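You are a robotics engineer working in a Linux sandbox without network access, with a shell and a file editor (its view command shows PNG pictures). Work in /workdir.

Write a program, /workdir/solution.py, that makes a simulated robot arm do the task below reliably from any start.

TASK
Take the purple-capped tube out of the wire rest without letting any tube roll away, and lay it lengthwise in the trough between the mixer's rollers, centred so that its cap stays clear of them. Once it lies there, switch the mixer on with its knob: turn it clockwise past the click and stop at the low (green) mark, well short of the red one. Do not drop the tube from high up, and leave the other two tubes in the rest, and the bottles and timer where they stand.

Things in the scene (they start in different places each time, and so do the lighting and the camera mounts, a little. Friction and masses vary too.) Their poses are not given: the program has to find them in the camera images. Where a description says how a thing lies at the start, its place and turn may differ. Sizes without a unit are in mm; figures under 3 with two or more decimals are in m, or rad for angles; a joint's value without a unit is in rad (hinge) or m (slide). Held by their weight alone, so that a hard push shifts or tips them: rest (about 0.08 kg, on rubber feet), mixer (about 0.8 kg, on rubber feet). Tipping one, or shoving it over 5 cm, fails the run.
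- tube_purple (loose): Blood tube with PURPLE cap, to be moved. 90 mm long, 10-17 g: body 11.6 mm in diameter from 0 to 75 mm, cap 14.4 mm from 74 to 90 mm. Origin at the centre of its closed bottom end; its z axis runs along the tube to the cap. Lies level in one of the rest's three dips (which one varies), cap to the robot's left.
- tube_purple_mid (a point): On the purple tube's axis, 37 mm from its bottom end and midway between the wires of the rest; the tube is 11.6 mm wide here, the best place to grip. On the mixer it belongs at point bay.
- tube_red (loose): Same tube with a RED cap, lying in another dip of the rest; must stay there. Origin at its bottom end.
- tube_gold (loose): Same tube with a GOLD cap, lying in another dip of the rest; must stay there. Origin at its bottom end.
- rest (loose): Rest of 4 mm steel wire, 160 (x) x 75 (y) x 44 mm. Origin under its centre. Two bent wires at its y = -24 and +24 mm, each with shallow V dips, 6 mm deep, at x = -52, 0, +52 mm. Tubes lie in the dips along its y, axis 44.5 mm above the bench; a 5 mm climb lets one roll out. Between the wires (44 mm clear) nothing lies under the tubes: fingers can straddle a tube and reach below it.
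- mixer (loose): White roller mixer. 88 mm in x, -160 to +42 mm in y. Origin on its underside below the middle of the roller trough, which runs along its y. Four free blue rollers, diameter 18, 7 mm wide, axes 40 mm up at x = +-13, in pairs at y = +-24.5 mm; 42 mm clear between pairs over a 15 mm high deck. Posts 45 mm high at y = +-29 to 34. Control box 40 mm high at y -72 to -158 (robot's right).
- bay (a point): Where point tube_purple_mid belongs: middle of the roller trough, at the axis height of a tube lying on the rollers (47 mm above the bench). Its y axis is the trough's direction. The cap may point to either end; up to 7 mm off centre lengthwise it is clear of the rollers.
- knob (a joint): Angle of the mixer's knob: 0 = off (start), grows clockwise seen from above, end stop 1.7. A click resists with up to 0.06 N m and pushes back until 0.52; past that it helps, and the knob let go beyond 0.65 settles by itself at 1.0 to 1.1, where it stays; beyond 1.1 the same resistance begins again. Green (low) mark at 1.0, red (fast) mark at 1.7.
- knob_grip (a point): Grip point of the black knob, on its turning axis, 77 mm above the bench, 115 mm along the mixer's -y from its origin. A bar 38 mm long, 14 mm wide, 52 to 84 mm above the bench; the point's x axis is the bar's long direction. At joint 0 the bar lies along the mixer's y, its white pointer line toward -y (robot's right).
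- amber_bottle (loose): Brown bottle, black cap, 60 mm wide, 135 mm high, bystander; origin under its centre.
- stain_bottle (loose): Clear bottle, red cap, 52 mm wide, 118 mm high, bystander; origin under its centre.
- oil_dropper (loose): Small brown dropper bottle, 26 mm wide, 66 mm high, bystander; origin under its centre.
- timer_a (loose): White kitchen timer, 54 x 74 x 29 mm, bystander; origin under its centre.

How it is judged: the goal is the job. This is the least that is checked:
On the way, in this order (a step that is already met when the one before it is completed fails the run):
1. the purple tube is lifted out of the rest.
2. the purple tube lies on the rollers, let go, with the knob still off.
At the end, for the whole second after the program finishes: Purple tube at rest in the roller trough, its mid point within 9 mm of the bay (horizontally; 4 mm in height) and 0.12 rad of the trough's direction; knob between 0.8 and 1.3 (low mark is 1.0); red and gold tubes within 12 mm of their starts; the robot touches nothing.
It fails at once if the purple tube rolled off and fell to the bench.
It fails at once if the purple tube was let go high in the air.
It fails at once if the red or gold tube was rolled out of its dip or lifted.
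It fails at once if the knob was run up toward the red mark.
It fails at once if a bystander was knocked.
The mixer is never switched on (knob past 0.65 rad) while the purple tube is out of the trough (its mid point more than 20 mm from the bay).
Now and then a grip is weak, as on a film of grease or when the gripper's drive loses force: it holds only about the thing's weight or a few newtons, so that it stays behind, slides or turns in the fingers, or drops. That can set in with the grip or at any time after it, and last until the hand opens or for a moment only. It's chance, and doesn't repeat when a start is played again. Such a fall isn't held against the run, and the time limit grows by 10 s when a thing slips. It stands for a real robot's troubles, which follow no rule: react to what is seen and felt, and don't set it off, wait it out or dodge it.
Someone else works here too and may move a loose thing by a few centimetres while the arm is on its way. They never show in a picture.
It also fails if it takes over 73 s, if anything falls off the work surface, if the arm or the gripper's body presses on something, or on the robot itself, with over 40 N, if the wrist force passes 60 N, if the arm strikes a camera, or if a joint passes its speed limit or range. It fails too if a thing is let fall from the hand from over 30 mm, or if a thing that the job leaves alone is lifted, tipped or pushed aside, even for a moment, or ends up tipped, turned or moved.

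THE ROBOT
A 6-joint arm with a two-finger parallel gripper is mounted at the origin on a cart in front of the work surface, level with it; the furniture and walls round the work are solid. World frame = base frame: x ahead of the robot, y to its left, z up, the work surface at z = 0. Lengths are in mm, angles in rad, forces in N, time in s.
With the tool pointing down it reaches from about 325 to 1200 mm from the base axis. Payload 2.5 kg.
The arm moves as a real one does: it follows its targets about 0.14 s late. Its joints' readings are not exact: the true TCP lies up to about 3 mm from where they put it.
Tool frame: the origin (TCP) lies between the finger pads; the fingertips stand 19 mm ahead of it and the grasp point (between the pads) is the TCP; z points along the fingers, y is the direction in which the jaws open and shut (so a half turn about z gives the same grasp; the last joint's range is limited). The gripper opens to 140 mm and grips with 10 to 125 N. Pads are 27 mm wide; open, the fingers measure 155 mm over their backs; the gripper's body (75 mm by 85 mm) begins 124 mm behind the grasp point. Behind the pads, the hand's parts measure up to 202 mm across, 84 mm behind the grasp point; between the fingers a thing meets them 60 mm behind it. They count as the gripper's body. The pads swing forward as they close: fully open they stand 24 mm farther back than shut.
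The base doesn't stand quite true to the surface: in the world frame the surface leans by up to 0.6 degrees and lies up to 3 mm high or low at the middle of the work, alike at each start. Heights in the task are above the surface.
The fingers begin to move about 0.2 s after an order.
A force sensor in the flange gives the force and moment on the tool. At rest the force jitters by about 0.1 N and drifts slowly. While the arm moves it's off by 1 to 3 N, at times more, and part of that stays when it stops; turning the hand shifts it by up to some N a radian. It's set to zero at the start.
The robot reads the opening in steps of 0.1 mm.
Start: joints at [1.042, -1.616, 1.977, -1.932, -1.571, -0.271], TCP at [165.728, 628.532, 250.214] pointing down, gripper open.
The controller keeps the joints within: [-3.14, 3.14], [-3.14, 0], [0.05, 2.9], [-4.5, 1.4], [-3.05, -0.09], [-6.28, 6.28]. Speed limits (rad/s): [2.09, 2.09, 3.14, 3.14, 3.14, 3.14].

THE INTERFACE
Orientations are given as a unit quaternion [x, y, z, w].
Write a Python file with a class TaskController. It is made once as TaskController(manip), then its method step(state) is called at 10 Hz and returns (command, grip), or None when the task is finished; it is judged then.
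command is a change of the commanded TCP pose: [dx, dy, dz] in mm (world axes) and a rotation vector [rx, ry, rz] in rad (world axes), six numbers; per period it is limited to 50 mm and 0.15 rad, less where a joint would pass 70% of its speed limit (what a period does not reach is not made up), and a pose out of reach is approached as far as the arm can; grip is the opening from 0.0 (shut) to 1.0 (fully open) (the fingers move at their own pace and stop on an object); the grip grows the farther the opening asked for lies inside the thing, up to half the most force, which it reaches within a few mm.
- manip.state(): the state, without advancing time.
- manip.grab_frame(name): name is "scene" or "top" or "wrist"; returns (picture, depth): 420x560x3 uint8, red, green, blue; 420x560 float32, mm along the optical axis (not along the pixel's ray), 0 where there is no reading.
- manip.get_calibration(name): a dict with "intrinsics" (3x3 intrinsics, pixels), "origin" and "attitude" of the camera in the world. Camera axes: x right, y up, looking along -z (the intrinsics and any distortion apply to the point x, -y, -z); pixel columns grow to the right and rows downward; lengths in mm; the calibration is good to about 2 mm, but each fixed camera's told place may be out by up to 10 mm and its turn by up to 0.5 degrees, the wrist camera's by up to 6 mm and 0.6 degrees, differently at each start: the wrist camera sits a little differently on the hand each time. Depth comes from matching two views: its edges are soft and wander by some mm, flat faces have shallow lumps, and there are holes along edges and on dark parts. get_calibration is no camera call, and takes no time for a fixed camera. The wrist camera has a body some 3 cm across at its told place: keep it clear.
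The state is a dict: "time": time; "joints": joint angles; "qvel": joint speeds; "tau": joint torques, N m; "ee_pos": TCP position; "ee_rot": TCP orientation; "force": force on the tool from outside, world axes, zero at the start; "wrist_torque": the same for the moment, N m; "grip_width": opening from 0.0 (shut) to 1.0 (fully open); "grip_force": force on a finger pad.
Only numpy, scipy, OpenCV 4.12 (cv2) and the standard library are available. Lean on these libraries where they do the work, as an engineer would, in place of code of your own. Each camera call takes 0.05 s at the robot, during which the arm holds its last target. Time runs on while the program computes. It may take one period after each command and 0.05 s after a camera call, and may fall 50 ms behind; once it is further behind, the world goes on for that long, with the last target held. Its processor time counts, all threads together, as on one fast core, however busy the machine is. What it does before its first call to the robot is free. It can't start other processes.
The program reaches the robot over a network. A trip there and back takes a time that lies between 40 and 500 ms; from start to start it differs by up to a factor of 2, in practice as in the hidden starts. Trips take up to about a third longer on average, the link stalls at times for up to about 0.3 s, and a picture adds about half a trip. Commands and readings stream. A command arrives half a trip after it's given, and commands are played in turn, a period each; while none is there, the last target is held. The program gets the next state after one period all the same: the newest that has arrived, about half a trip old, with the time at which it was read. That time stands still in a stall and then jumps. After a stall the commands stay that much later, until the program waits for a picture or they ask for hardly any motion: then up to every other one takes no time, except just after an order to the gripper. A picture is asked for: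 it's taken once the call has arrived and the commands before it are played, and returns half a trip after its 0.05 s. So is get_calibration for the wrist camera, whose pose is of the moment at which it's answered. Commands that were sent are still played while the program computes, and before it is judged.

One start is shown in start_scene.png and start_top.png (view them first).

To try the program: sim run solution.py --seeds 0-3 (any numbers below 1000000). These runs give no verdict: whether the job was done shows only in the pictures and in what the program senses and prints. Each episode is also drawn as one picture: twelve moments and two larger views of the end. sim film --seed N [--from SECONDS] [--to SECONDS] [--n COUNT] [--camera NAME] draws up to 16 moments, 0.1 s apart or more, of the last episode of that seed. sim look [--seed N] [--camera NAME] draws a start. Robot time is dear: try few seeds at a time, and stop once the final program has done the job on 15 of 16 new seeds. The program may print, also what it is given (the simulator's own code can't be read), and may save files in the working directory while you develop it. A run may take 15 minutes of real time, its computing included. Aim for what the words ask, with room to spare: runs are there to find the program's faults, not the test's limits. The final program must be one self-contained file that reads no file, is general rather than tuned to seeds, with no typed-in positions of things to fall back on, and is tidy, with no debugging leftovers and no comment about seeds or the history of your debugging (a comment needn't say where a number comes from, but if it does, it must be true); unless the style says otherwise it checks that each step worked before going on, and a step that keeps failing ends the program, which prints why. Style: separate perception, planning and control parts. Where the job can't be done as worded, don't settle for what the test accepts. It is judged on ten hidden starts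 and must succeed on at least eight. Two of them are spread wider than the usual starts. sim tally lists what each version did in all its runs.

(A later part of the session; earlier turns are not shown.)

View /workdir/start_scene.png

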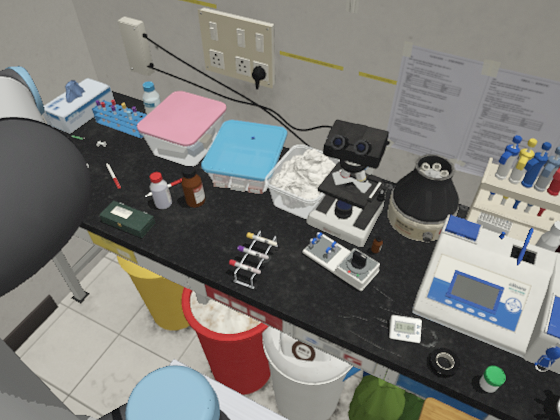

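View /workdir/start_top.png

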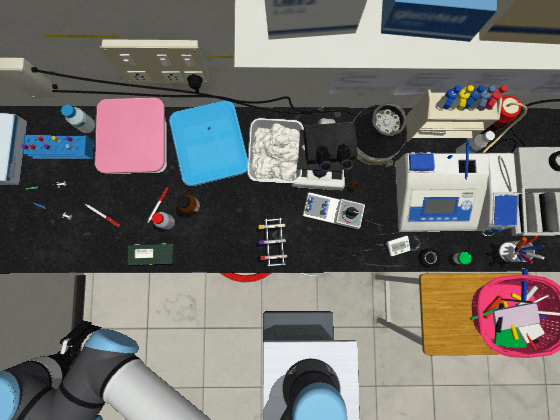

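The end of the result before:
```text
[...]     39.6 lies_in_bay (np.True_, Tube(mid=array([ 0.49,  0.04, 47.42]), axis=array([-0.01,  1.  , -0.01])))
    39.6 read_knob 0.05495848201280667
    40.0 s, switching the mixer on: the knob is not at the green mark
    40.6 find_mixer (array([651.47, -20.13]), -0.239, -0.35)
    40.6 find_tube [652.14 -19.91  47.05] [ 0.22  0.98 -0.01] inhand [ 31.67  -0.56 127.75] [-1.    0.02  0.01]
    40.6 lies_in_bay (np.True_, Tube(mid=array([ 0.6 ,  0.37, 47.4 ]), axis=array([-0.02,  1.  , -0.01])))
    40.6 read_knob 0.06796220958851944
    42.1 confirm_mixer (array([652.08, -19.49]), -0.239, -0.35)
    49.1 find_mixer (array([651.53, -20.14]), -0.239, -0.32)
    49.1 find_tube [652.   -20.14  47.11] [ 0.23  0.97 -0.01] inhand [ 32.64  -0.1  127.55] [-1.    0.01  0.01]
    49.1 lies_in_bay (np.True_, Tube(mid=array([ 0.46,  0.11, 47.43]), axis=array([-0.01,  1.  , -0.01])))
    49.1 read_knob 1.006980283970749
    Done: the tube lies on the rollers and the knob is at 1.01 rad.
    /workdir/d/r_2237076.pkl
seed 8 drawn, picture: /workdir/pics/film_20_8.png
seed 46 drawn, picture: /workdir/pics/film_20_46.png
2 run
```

```bash
cd /workdir; sim film --seed 8 --from 10.7 --to 12.4 --n 12 --camera wrist
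```

View /workdir/pics/film_20_8.png

```text
picture: /workdir/pics/part_0_8.png
```

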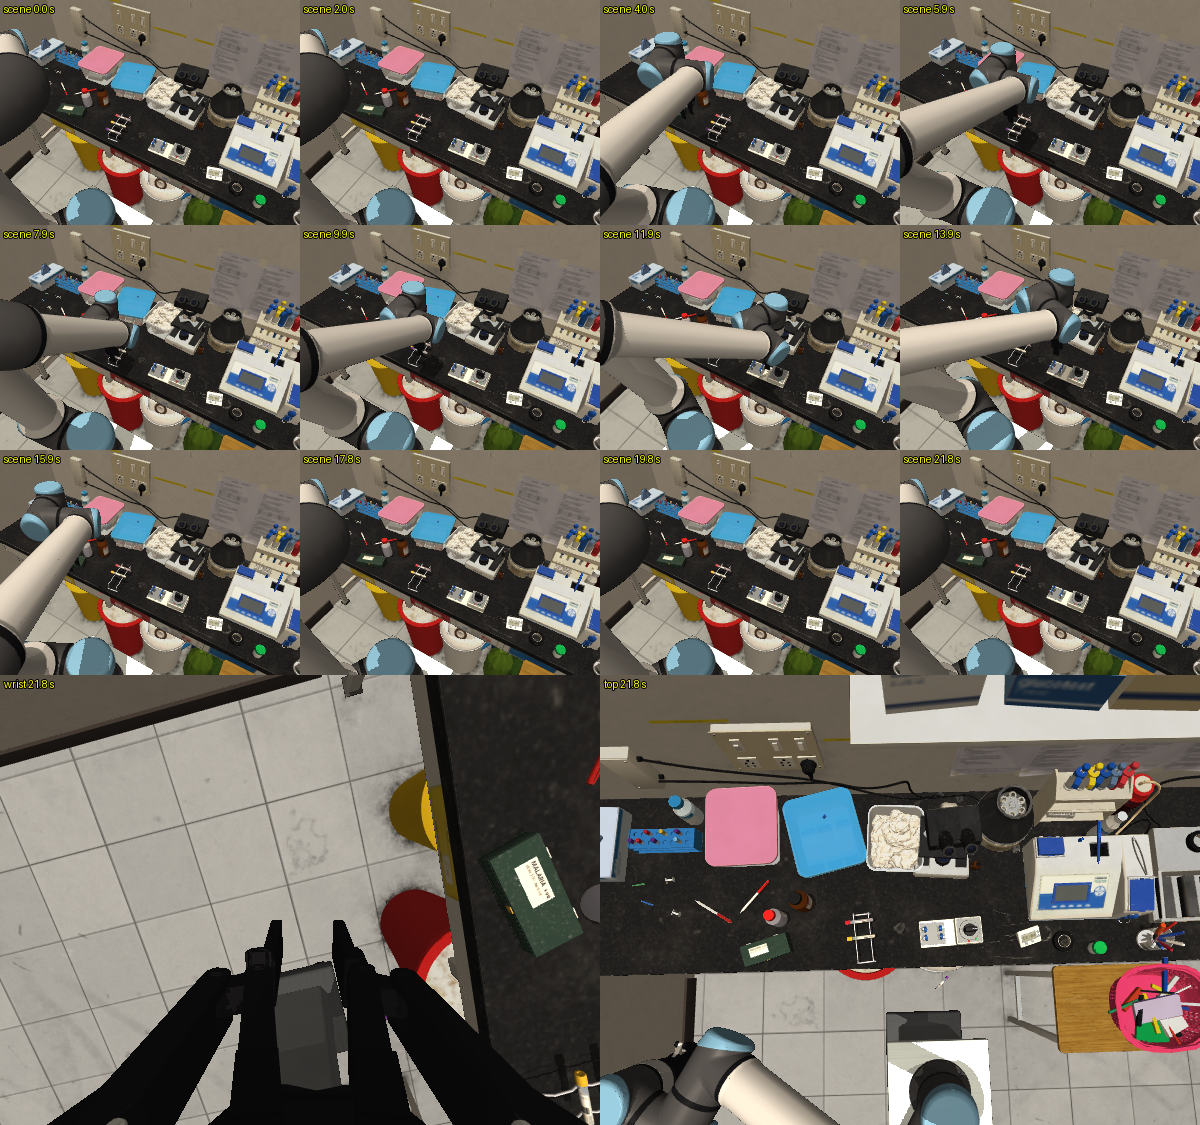

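```bash
cd /workdir; awk 'length>115' solution.py; sim run solution.py --seeds 1000-1007
```

```text
seed 1000: ran (31.82 s, 0.39 s of it while the program computed)
  peaks (forces smoothed over 0.04 s; joint_speed as a share of its limit): {'wrist_N': 10.44, 'joint_speed': 0.4}; upsets: ['mixer was moved 30 mm at 10.4 s']
  printed:
    Done: the tube lies on the rollers and the knob is at 1.02 rad.
seed 1001: ran (33.52 s, 0.41 s of it while the program computed)
  peaks (forces smoothed over 0.04 s; joint_speed as a share of its limit): {'wrist_N': 3.22, 'joint_speed': 0.39}; upsets: ['mixer was moved 31 mm at 11.7 s']
  printed:
    Done: the tube lies on the rollers and the knob is at 1.01 rad.
seed 1002: ran (31.12 s, 0.42 s of it while the program computed)
  peaks (forces smoothed over 0.04 s; joint_speed as a share of its limit): {'wrist_N': 3.19, 'joint_speed': 0.39}
  printed:
    Done: the tube lies on the rollers and the knob is at 1.00 rad.
seed 1003: ran (32.35 s, 0.5 s of it while the program computed)
  peaks (forces smoothed over 0.04 s; joint_speed as a share of its limit): {'wrist_N': 4.32, 'joint_speed': 0.39}; upsets: ['mixer was moved 34 mm at 5.2 s']
  printed:
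    Done: the tube lies on the rollers and the knob is at 1.02 rad.
seed 1004: ran (31.64 s, 0.46 s of it while the program computed)
  peaks (forces smoothed over 0.04 s; joint_speed as a share of its limit): {'wrist_N': 3.85, 'joint_speed': 0.46}; upsets: ['mixer was moved 32 mm at 5.0 s']
  printed:
    Done: the tube lies on the rollers and the knob is at 1.00 rad.
seed 1005: ran (32.07 s, 0.38 s of it while the program computed)
  peaks (forces smoothed over 0.04 s; joint_speed as a share of its limit): {'wrist_N': 5.73, 'joint_speed': 0.39}
  printed:
    Done: the tube lies on the rollers and the knob is at 1.01 rad.
seed 1006: ran (32.83 s, 0.33 s of it while the program computed)
  peaks (forces smoothed over 0.04 s; joint_speed as a share of its limit): {'wrist_N': 8.62, 'joint_speed': 0.4}; upsets: ['mixer was moved 27 mm at 11.0 s']
  printed:
    Done: the tube lies on the rollers and the knob is at 1.03 rad.
seed 1007: ran (37.97 s, 0.54 s of it while the program computed)
  peaks (forces smoothed over 0.04 s; joint_speed as a share of its limit): {'wrist_N': 6.57, 'joint_speed': 0.4}; upsets: ['mixer was moved 19 mm at 4.8 s']
  printed:
    9.8 s, laying the tube on the rollers: the tube slipped out of the fingers
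    Done: the tube lies on the rollers and the knob is at 1.05 rad.
seed 1000 drawn, picture: /workdir/pics/film_28_1000.png
seed 1001 drawn, picture: /workdir/pics/film_28_1001.png
seed 1002 drawn, picture: /workdir/pics/film_28_1002.png
seed 1003 drawn, picture: /workdir/pics/film_28_1003.png
seed 1004 drawn, picture: /workdir/pics/film_28_1004.png
seed 1005 drawn, picture: /workdir/pics/film_28_1005.png
seed 1006 drawn, picture: /workdir/pics/film_28_1006.png
seed 1007 drawn, picture: /workdir/pics/film_28_1007.png
8 run
```

```bash
cd /workdir; sim run solution.py --seeds 1008-1015; python3 -c "
import cv2,glob,numpy as np
for n,r in (('a',range(1000,1008)),('b',range(1008,1016))):
  T=[]
  for s in r:
    im=cv2.imread(glob.glob(f'pics/film_*_{s}.png')[0])
    w=im[675:975,190:410];t=cv2.resize(im[830:1000,720:1080],(635,300));f=cv2.resize(im[60:200,60:260],(428,300))
    x=np.hstack([f,w,t]);cv2.putText(x,str(s),(5,25),0,.8,(0,255,0),2);T.append(x)
  cv2.imwrite(n+'.png',np.vstack([np.hstack(T[i:i+2]) for i in range(0,8,2)]))"
```

View /workdir/a.png

View /workdir/b.png

```text
seed 1008: ran (29.52 s, 0.42 s of it while the program computed)
  peaks (forces smoothed over 0.04 s; joint_speed as a share of its limit): {'wrist_N': 4.78, 'joint_speed': 0.39}; upsets: ['mixer was moved 19 mm at 4.7 s']
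  printed:
    Done: the tube lies on the rollers and the knob is at 1.03 rad.
seed 1009: ran (30.62 s, 0.54 s of it while the program computed)
  peaks (forces smoothed over 0.04 s; joint_speed as a share of its limit): {'wrist_N': 3.38, 'joint_speed': 0.39}; upsets: ['mixer was moved 32 mm at 9.9 s']
  printed:
    Done: the tube lies on the rollers and the knob is at 1.02 rad.
seed 1010: ran (36.18 s, 0.5 s of it while the program computed)
  peaks (forces smoothed over 0.04 s; joint_speed as a share of its limit): {'wrist_N': 12.78, 'joint_speed': 0.39}
  printed:
    9.0 s, laying the tube on the rollers: the tube slipped out of the fingers
    Done: the tube lies on the rollers and the knob is at 1.03 rad.
seed 1011: ran (32.4 s, 0.28 s of it while the program computed)
  peaks (forces smoothed over 0.04 s; joint_speed as a share of its limit): {'wrist_N': 2.41, 'joint_speed': 0.39}; upsets: ['mixer was moved 32 mm at 10.7 s']
  printed:
    Done: the tube lies on the rollers and the knob is at 0.99 rad.
seed 1012: ran (31.12 s, 0.46 s of it while the program computed)
  peaks (forces smoothed over 0.04 s; joint_speed as a share of its limit): {'wrist_N': 11.06, 'joint_speed': 0.39}
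  printed:
    Done: the tube lies on the rollers and the knob is at 1.03 rad.
seed 1013: ran (29.96 s, 0.53 s of it while the program computed)
  peaks (forces smoothed over 0.04 s; joint_speed as a share of its limit): {'wrist_N': 7.8, 'joint_speed': 0.39}; upsets: ['mixer was moved 30 mm at 9.8 s']
  printed:
    Done: the tube lies on the rollers and the knob is at 1.01 rad.
seed 1014: ran (28.61 s, 0.2 s of it while the program computed)
  peaks (forces smoothed over 0.04 s; joint_speed as a share of its limit): {'wrist_N': 3.75, 'joint_speed': 0.39}
  printed:
    Done: the tube lies on the rollers and the knob is at 1.02 rad.
seed 1015: ran (31.17 s, 0.28 s of it while the program computed)
  peaks (forces smoothed over 0.04 s; joint_speed as a share of its limit): {'wrist_N': 4.45, 'joint_speed': 0.39}; upsets: ['mixer was moved 29 mm at 10.2 s']
  printed:
    Done: the tube lies on the rollers and the knob is at 1.03 rad.
seed 1008 drawn, picture: /workdir/pics/film_36_1008.png
seed 1009 drawn, picture: /workdir/pics/film_36_1009.png
seed 1010 drawn, picture: /workdir/pics/film_36_1010.png
seed 1011 drawn, picture: /workdir/pics/film_36_1011.png
seed 1012 drawn, picture: /workdir/pics/film_36_1012.png
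seed 1013 drawn, picture: /workdir/pics/film_36_1013.png
seed 1014 drawn, picture: /workdir/pics/film_36_1014.png
seed 1015 drawn, picture: /workdir/pics/film_36_1015.png
8 run
```

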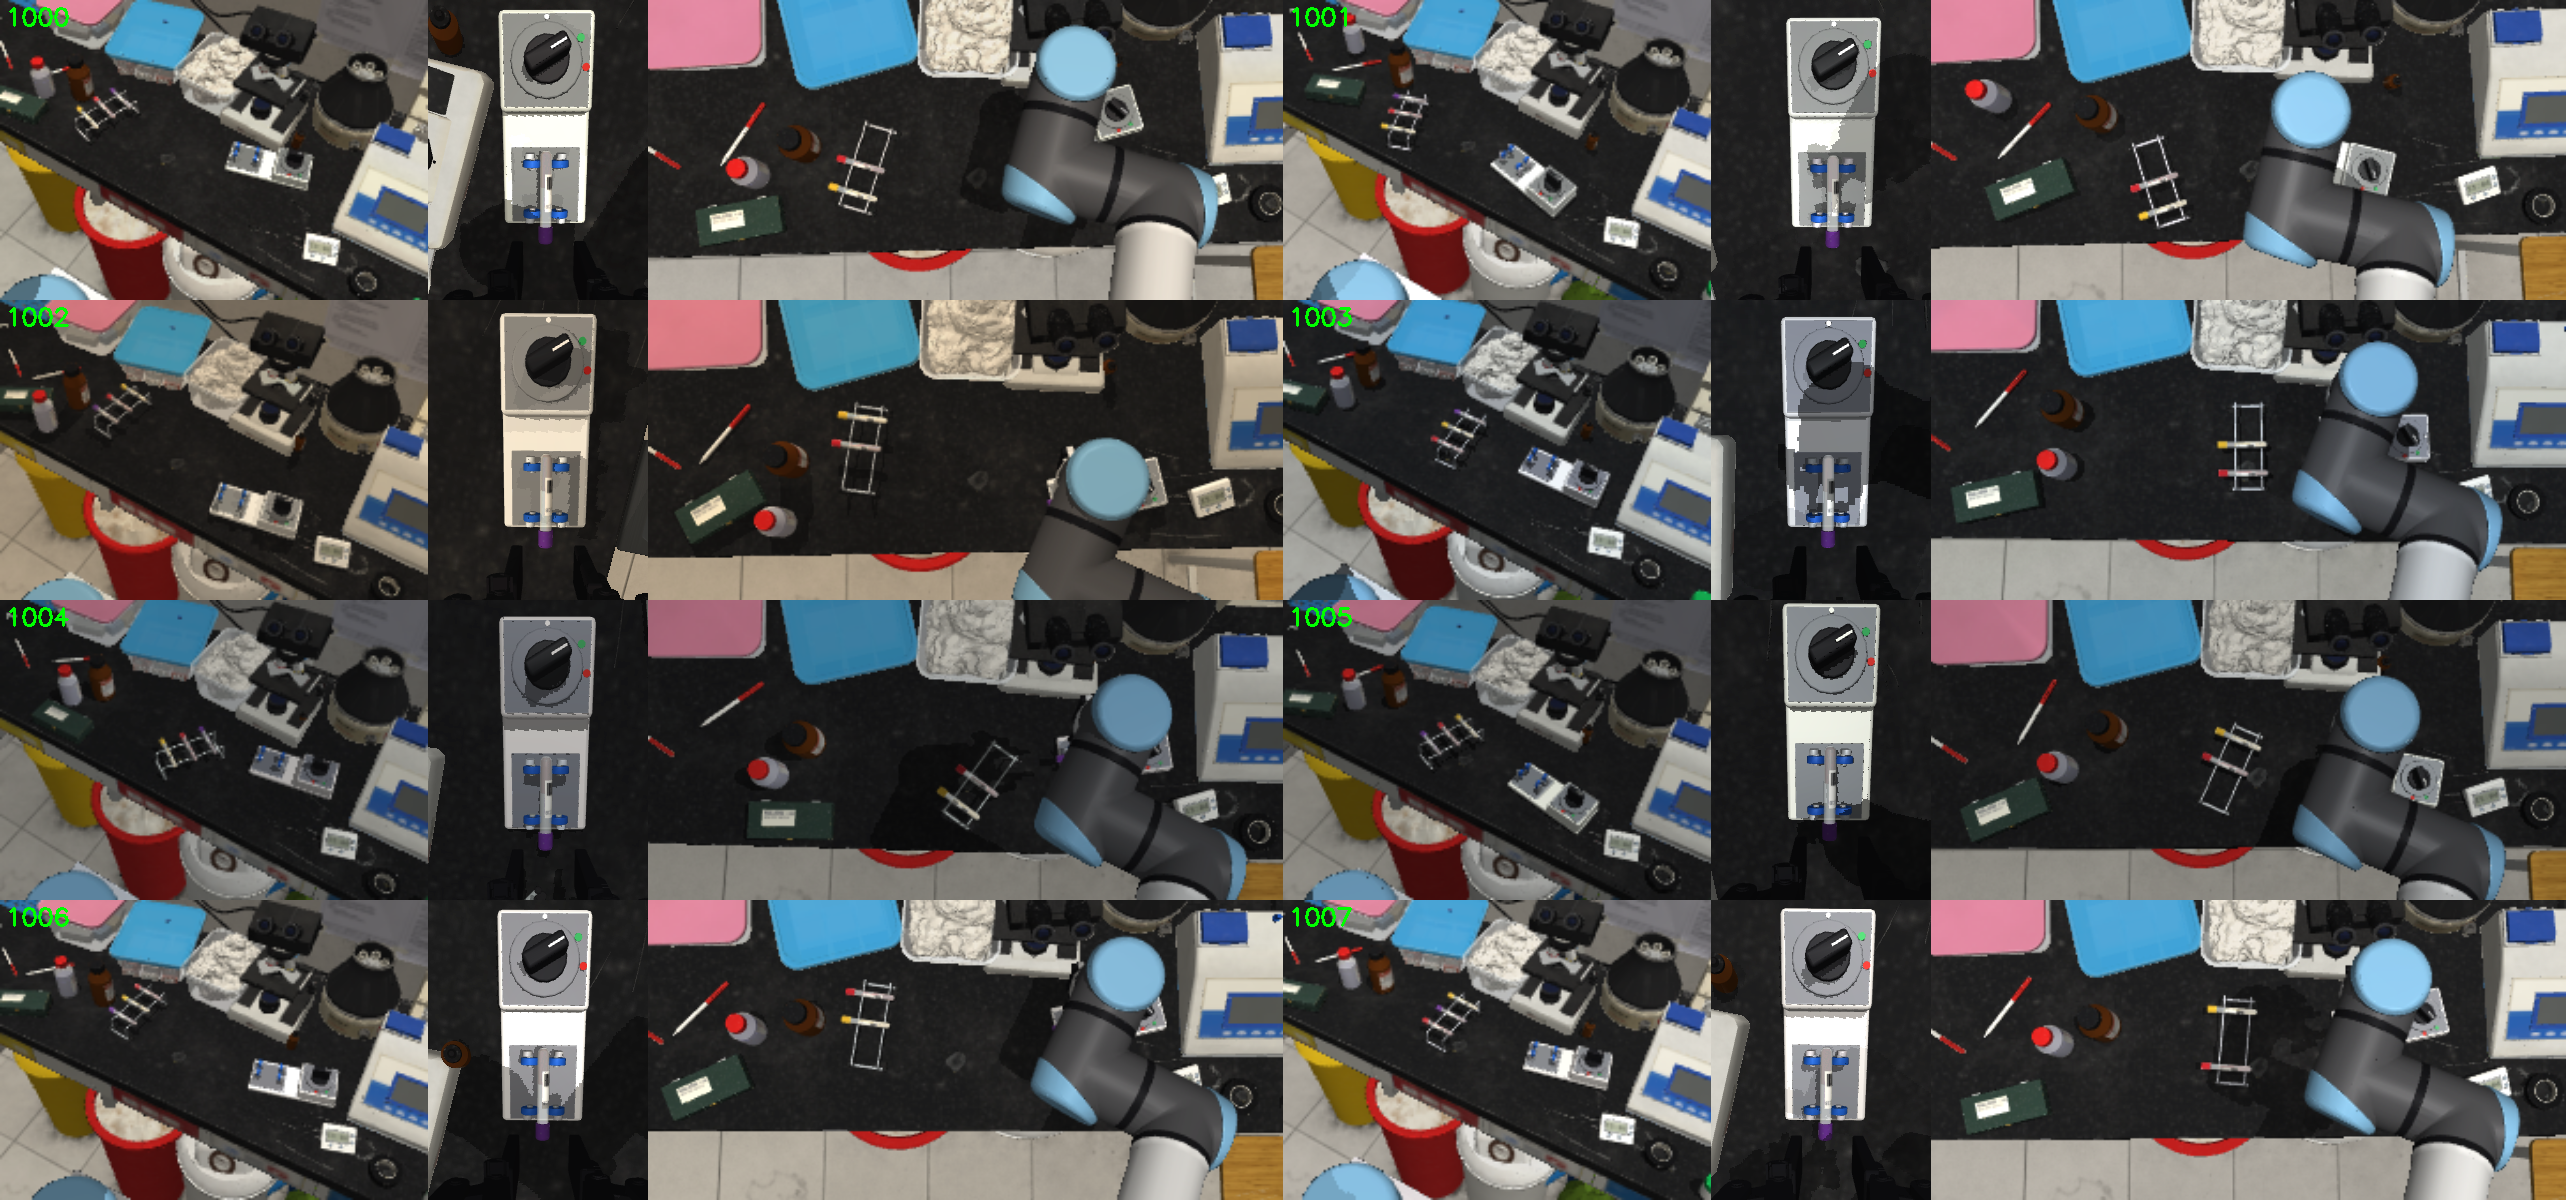

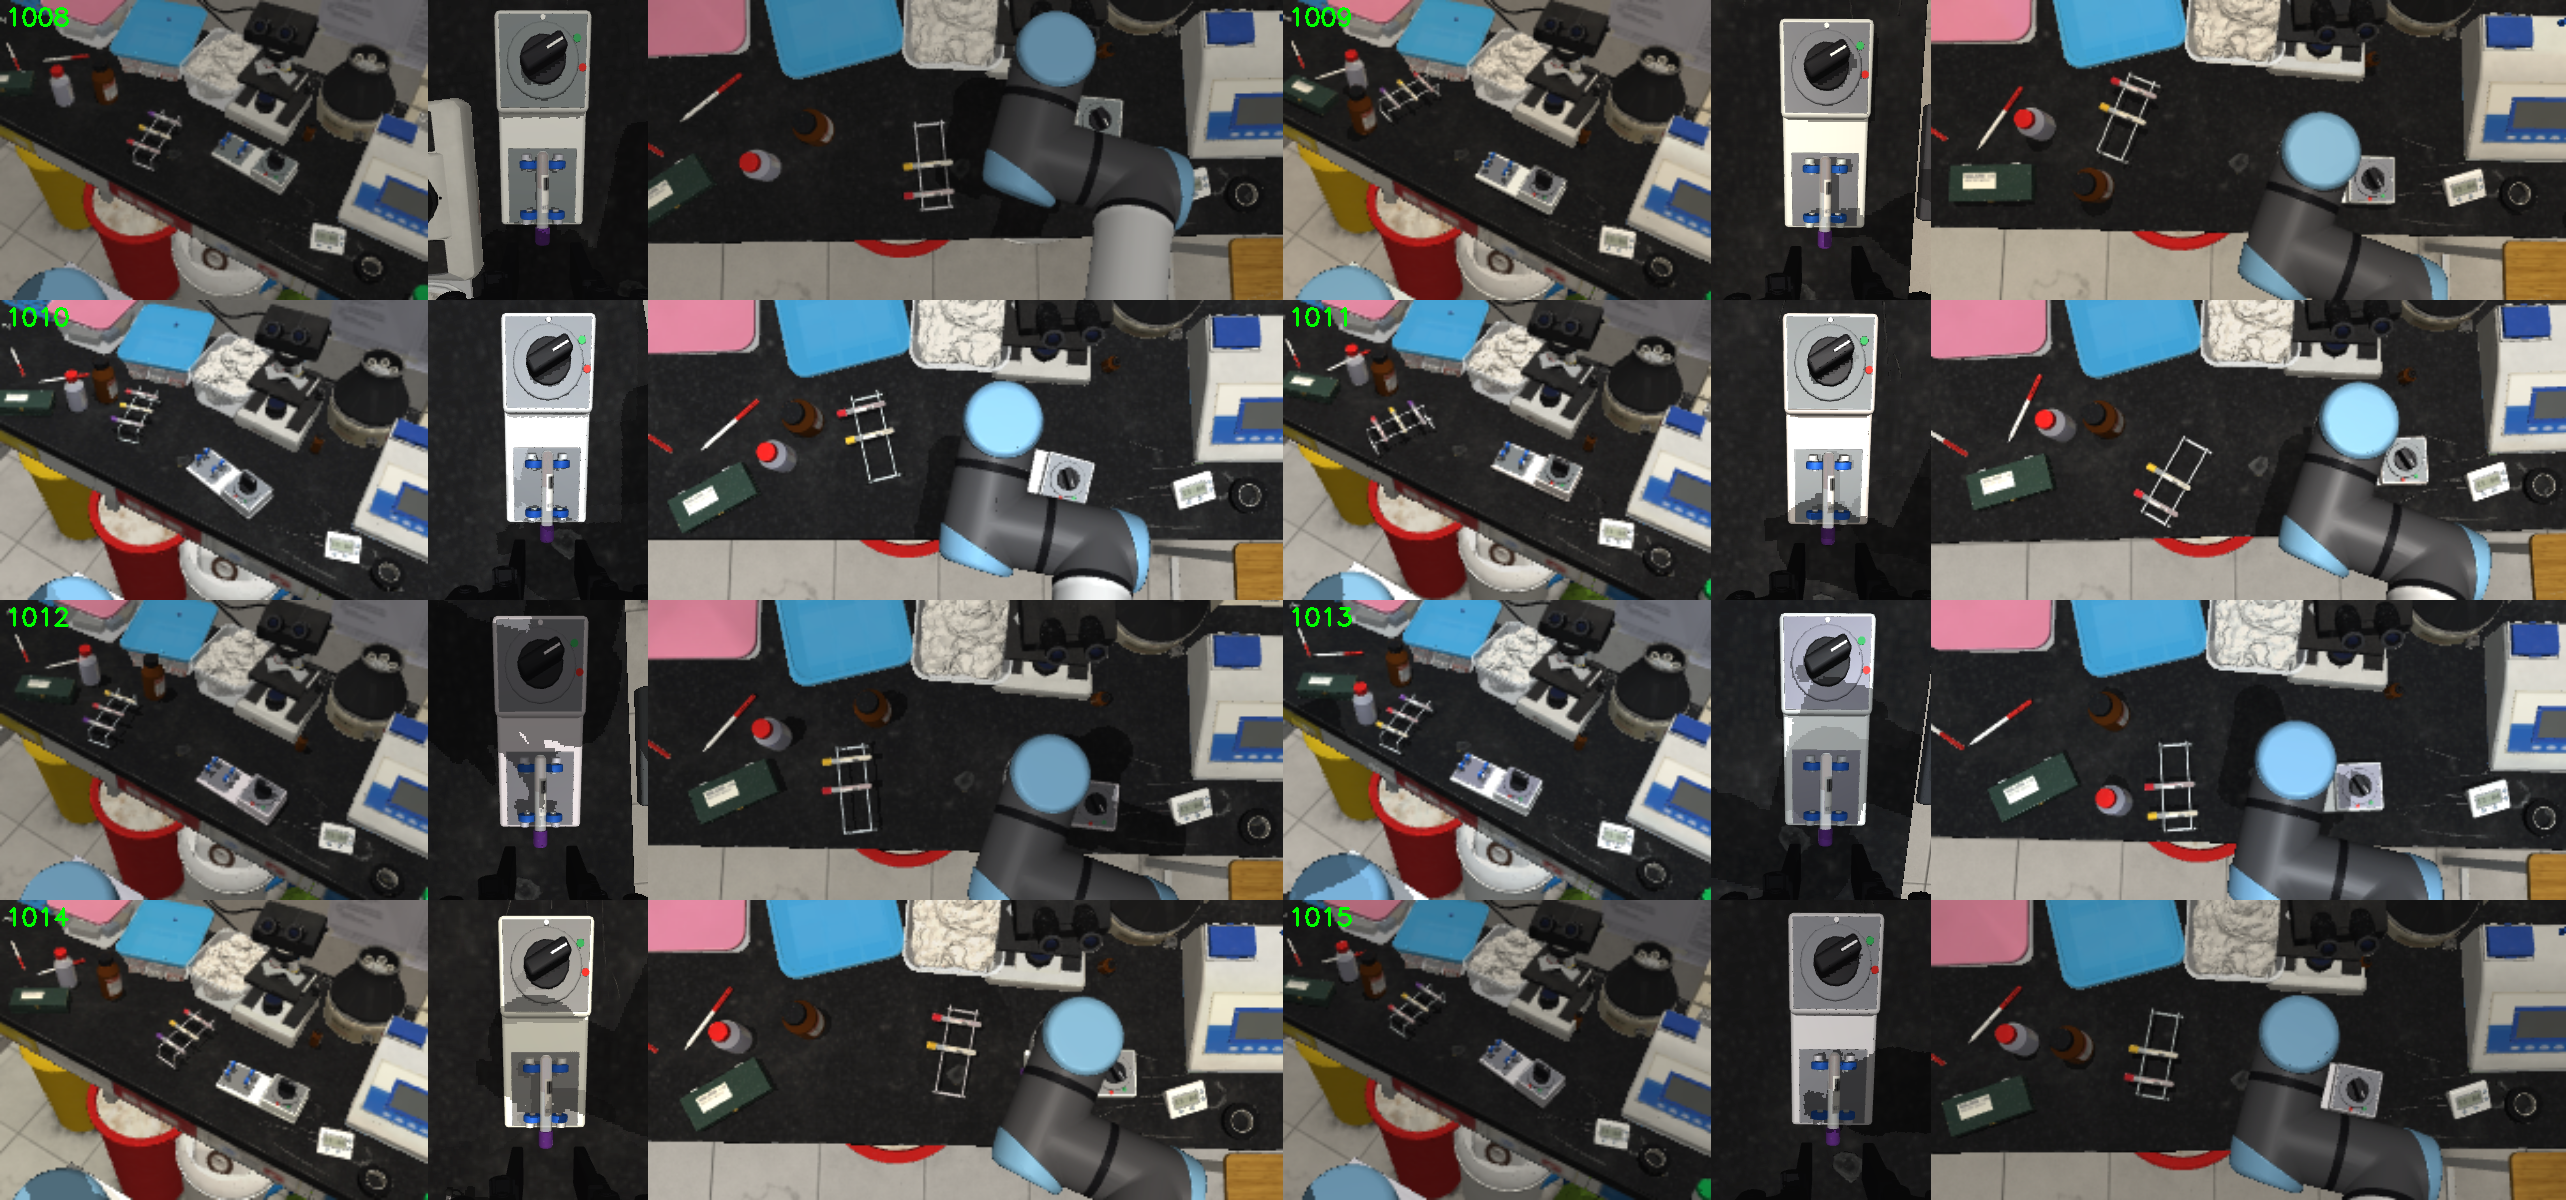

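```bash
cd /workdir; sim film --seed 1007 --from 9.0 --to 11.1 --n 8 --camera wrist; sim film --seed 1010 --from 8.3 --to 10.4 --n 8 --camera wrist; python3 -c "
import cv2,glob,numpy as np
cv2.imwrite('m.png',np.vstack([cv2.imread(glob.glob(f'pics/part_*_{s}.png')[0]) for s in (1007,1010)]))"; sim tally | tail -30; grep -n -i "seed\|debug\|open(" solution.py
```

View /workdir/m.png

```text
picture: /workdir/pics/part_1_1007.png
picture: /workdir/pics/part_2_1010.png
version 1, p0.py: 2 runs, on seeds 1-2; peak wrist force 0 N, highest fall 0 mm, largest shift of a thing to be left alone 0 mm
version 2, p1.py: 1 runs, on seeds 1; peak wrist force 1 N, highest fall 0 mm, largest shift of a thing to be left alone 0 mm
version 3, dbg.py: 1 runs, on seeds 2; peak wrist force 6 N, highest fall 0 mm, largest shift of a thing to be left alone 2 mm
version 4, dbg.py: 2 runs, on seeds 2,19; peak wrist force 12 N, highest fall 0 mm, largest shift of a thing to be left alone 0 mm
version 5, dbg.py: 6 runs, on seeds 1,28,33,43,46,49; peak wrist force 10 N, highest fall 0 mm, largest shift of a thing to be left alone 0 mm
version 6, dbg.py: 1 runs, on seeds 49; peak wrist force 3 N, highest fall 0 mm, largest shift of a thing to be left alone 0 mm
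version 7, dbg.py: 2 runs, on seeds 3,5; peak wrist force 3 N, highest fall 72 mm, largest shift of a thing to be left alone 0 mm
version 8, dbg.py: 1 runs, on seeds 4; peak wrist force 9 N, highest fall 0 mm, largest shift of a thing to be left alone 0 mm
version 9, dbg.py: 1 runs, on seeds 6; peak wrist force 6 N, highest fall 0 mm, largest shift of a thing to be left alone 0 mm
version 10, dbg.py: 1 runs, on seeds 8; peak wrist force 2 N, highest fall 72 mm, largest shift of a thing to be left alone 0 mm
version 11, dbg.py: 2 runs, on seeds 8,46; peak wrist force 5 N, highest fall 835 mm, largest shift of a thing to be left alone 0 mm
version 12, solution.py as it stands: 16 runs, on seeds 1000-1015; peak wrist force 13 N, highest fall 0 mm, largest shift of a thing to be left alone 0 mm
```

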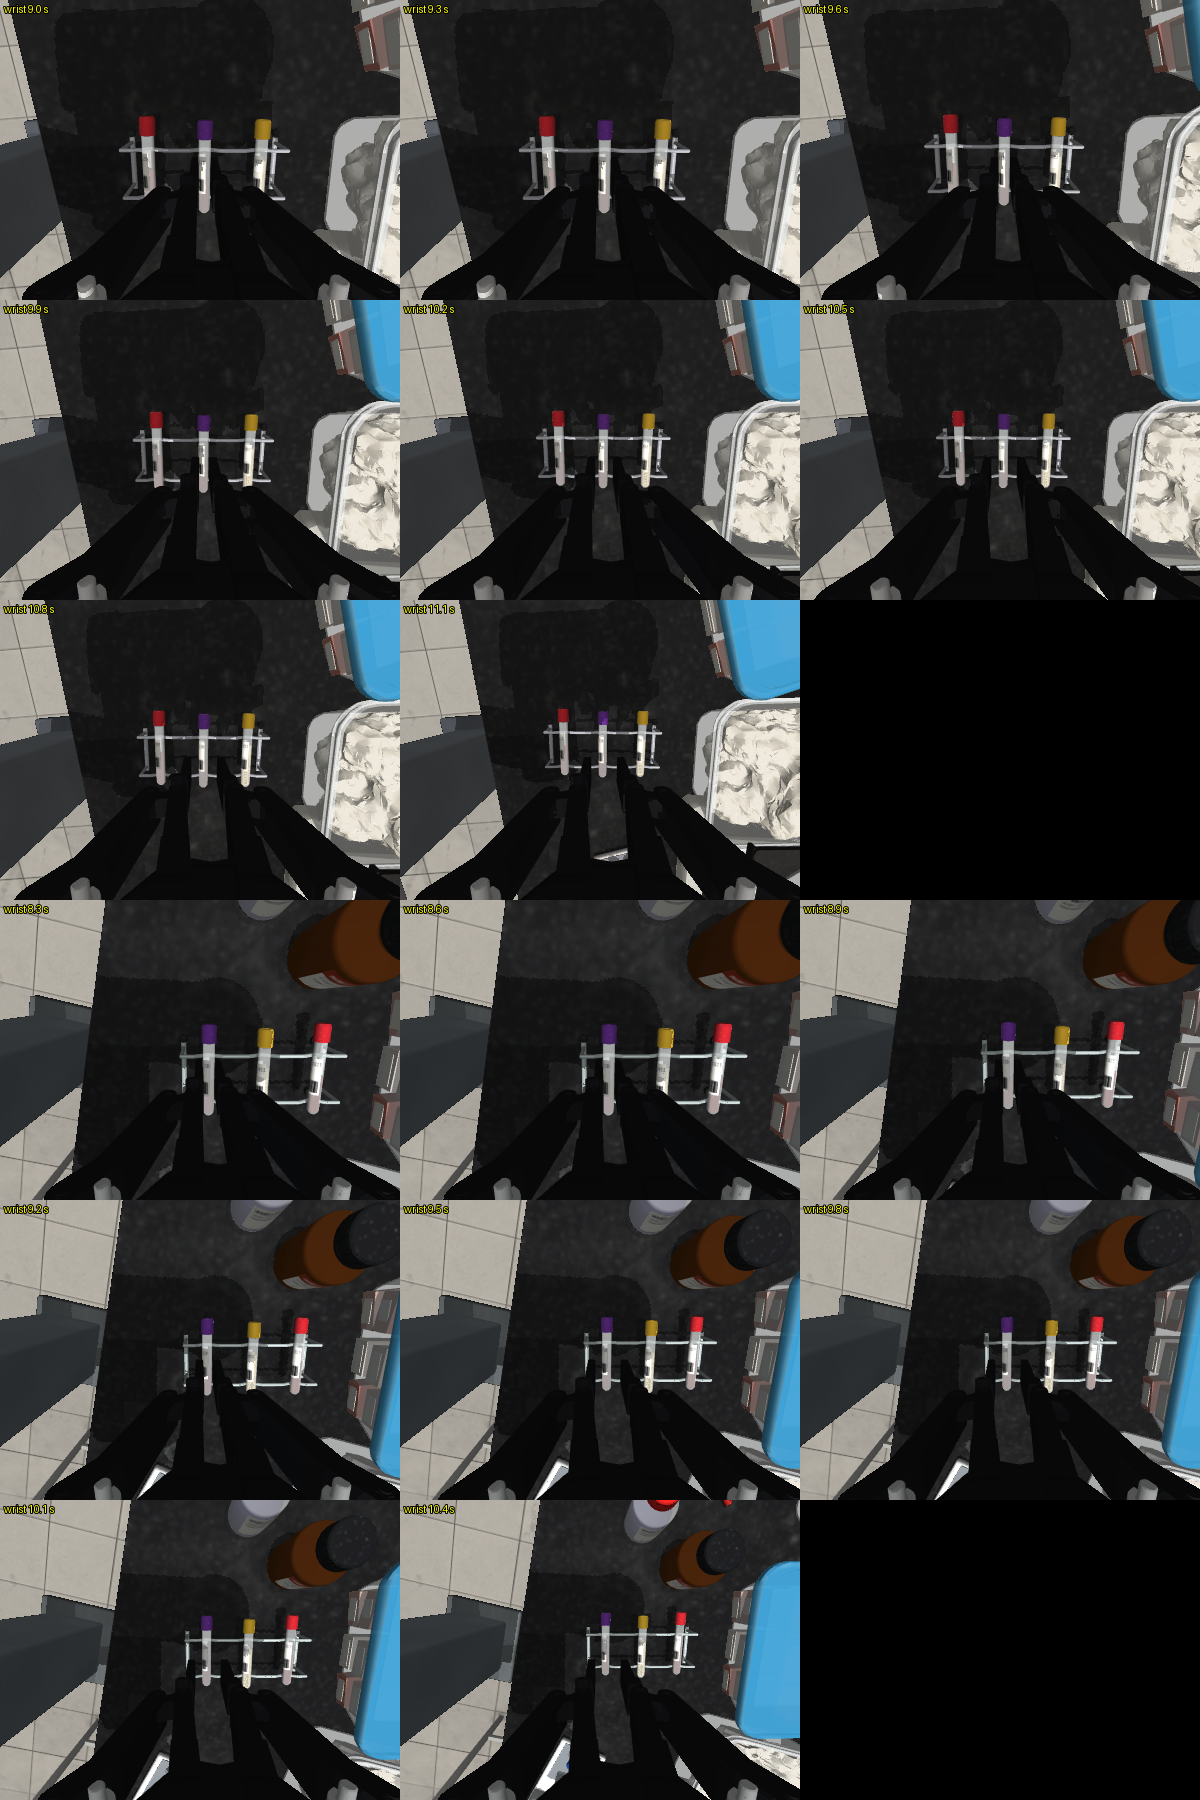

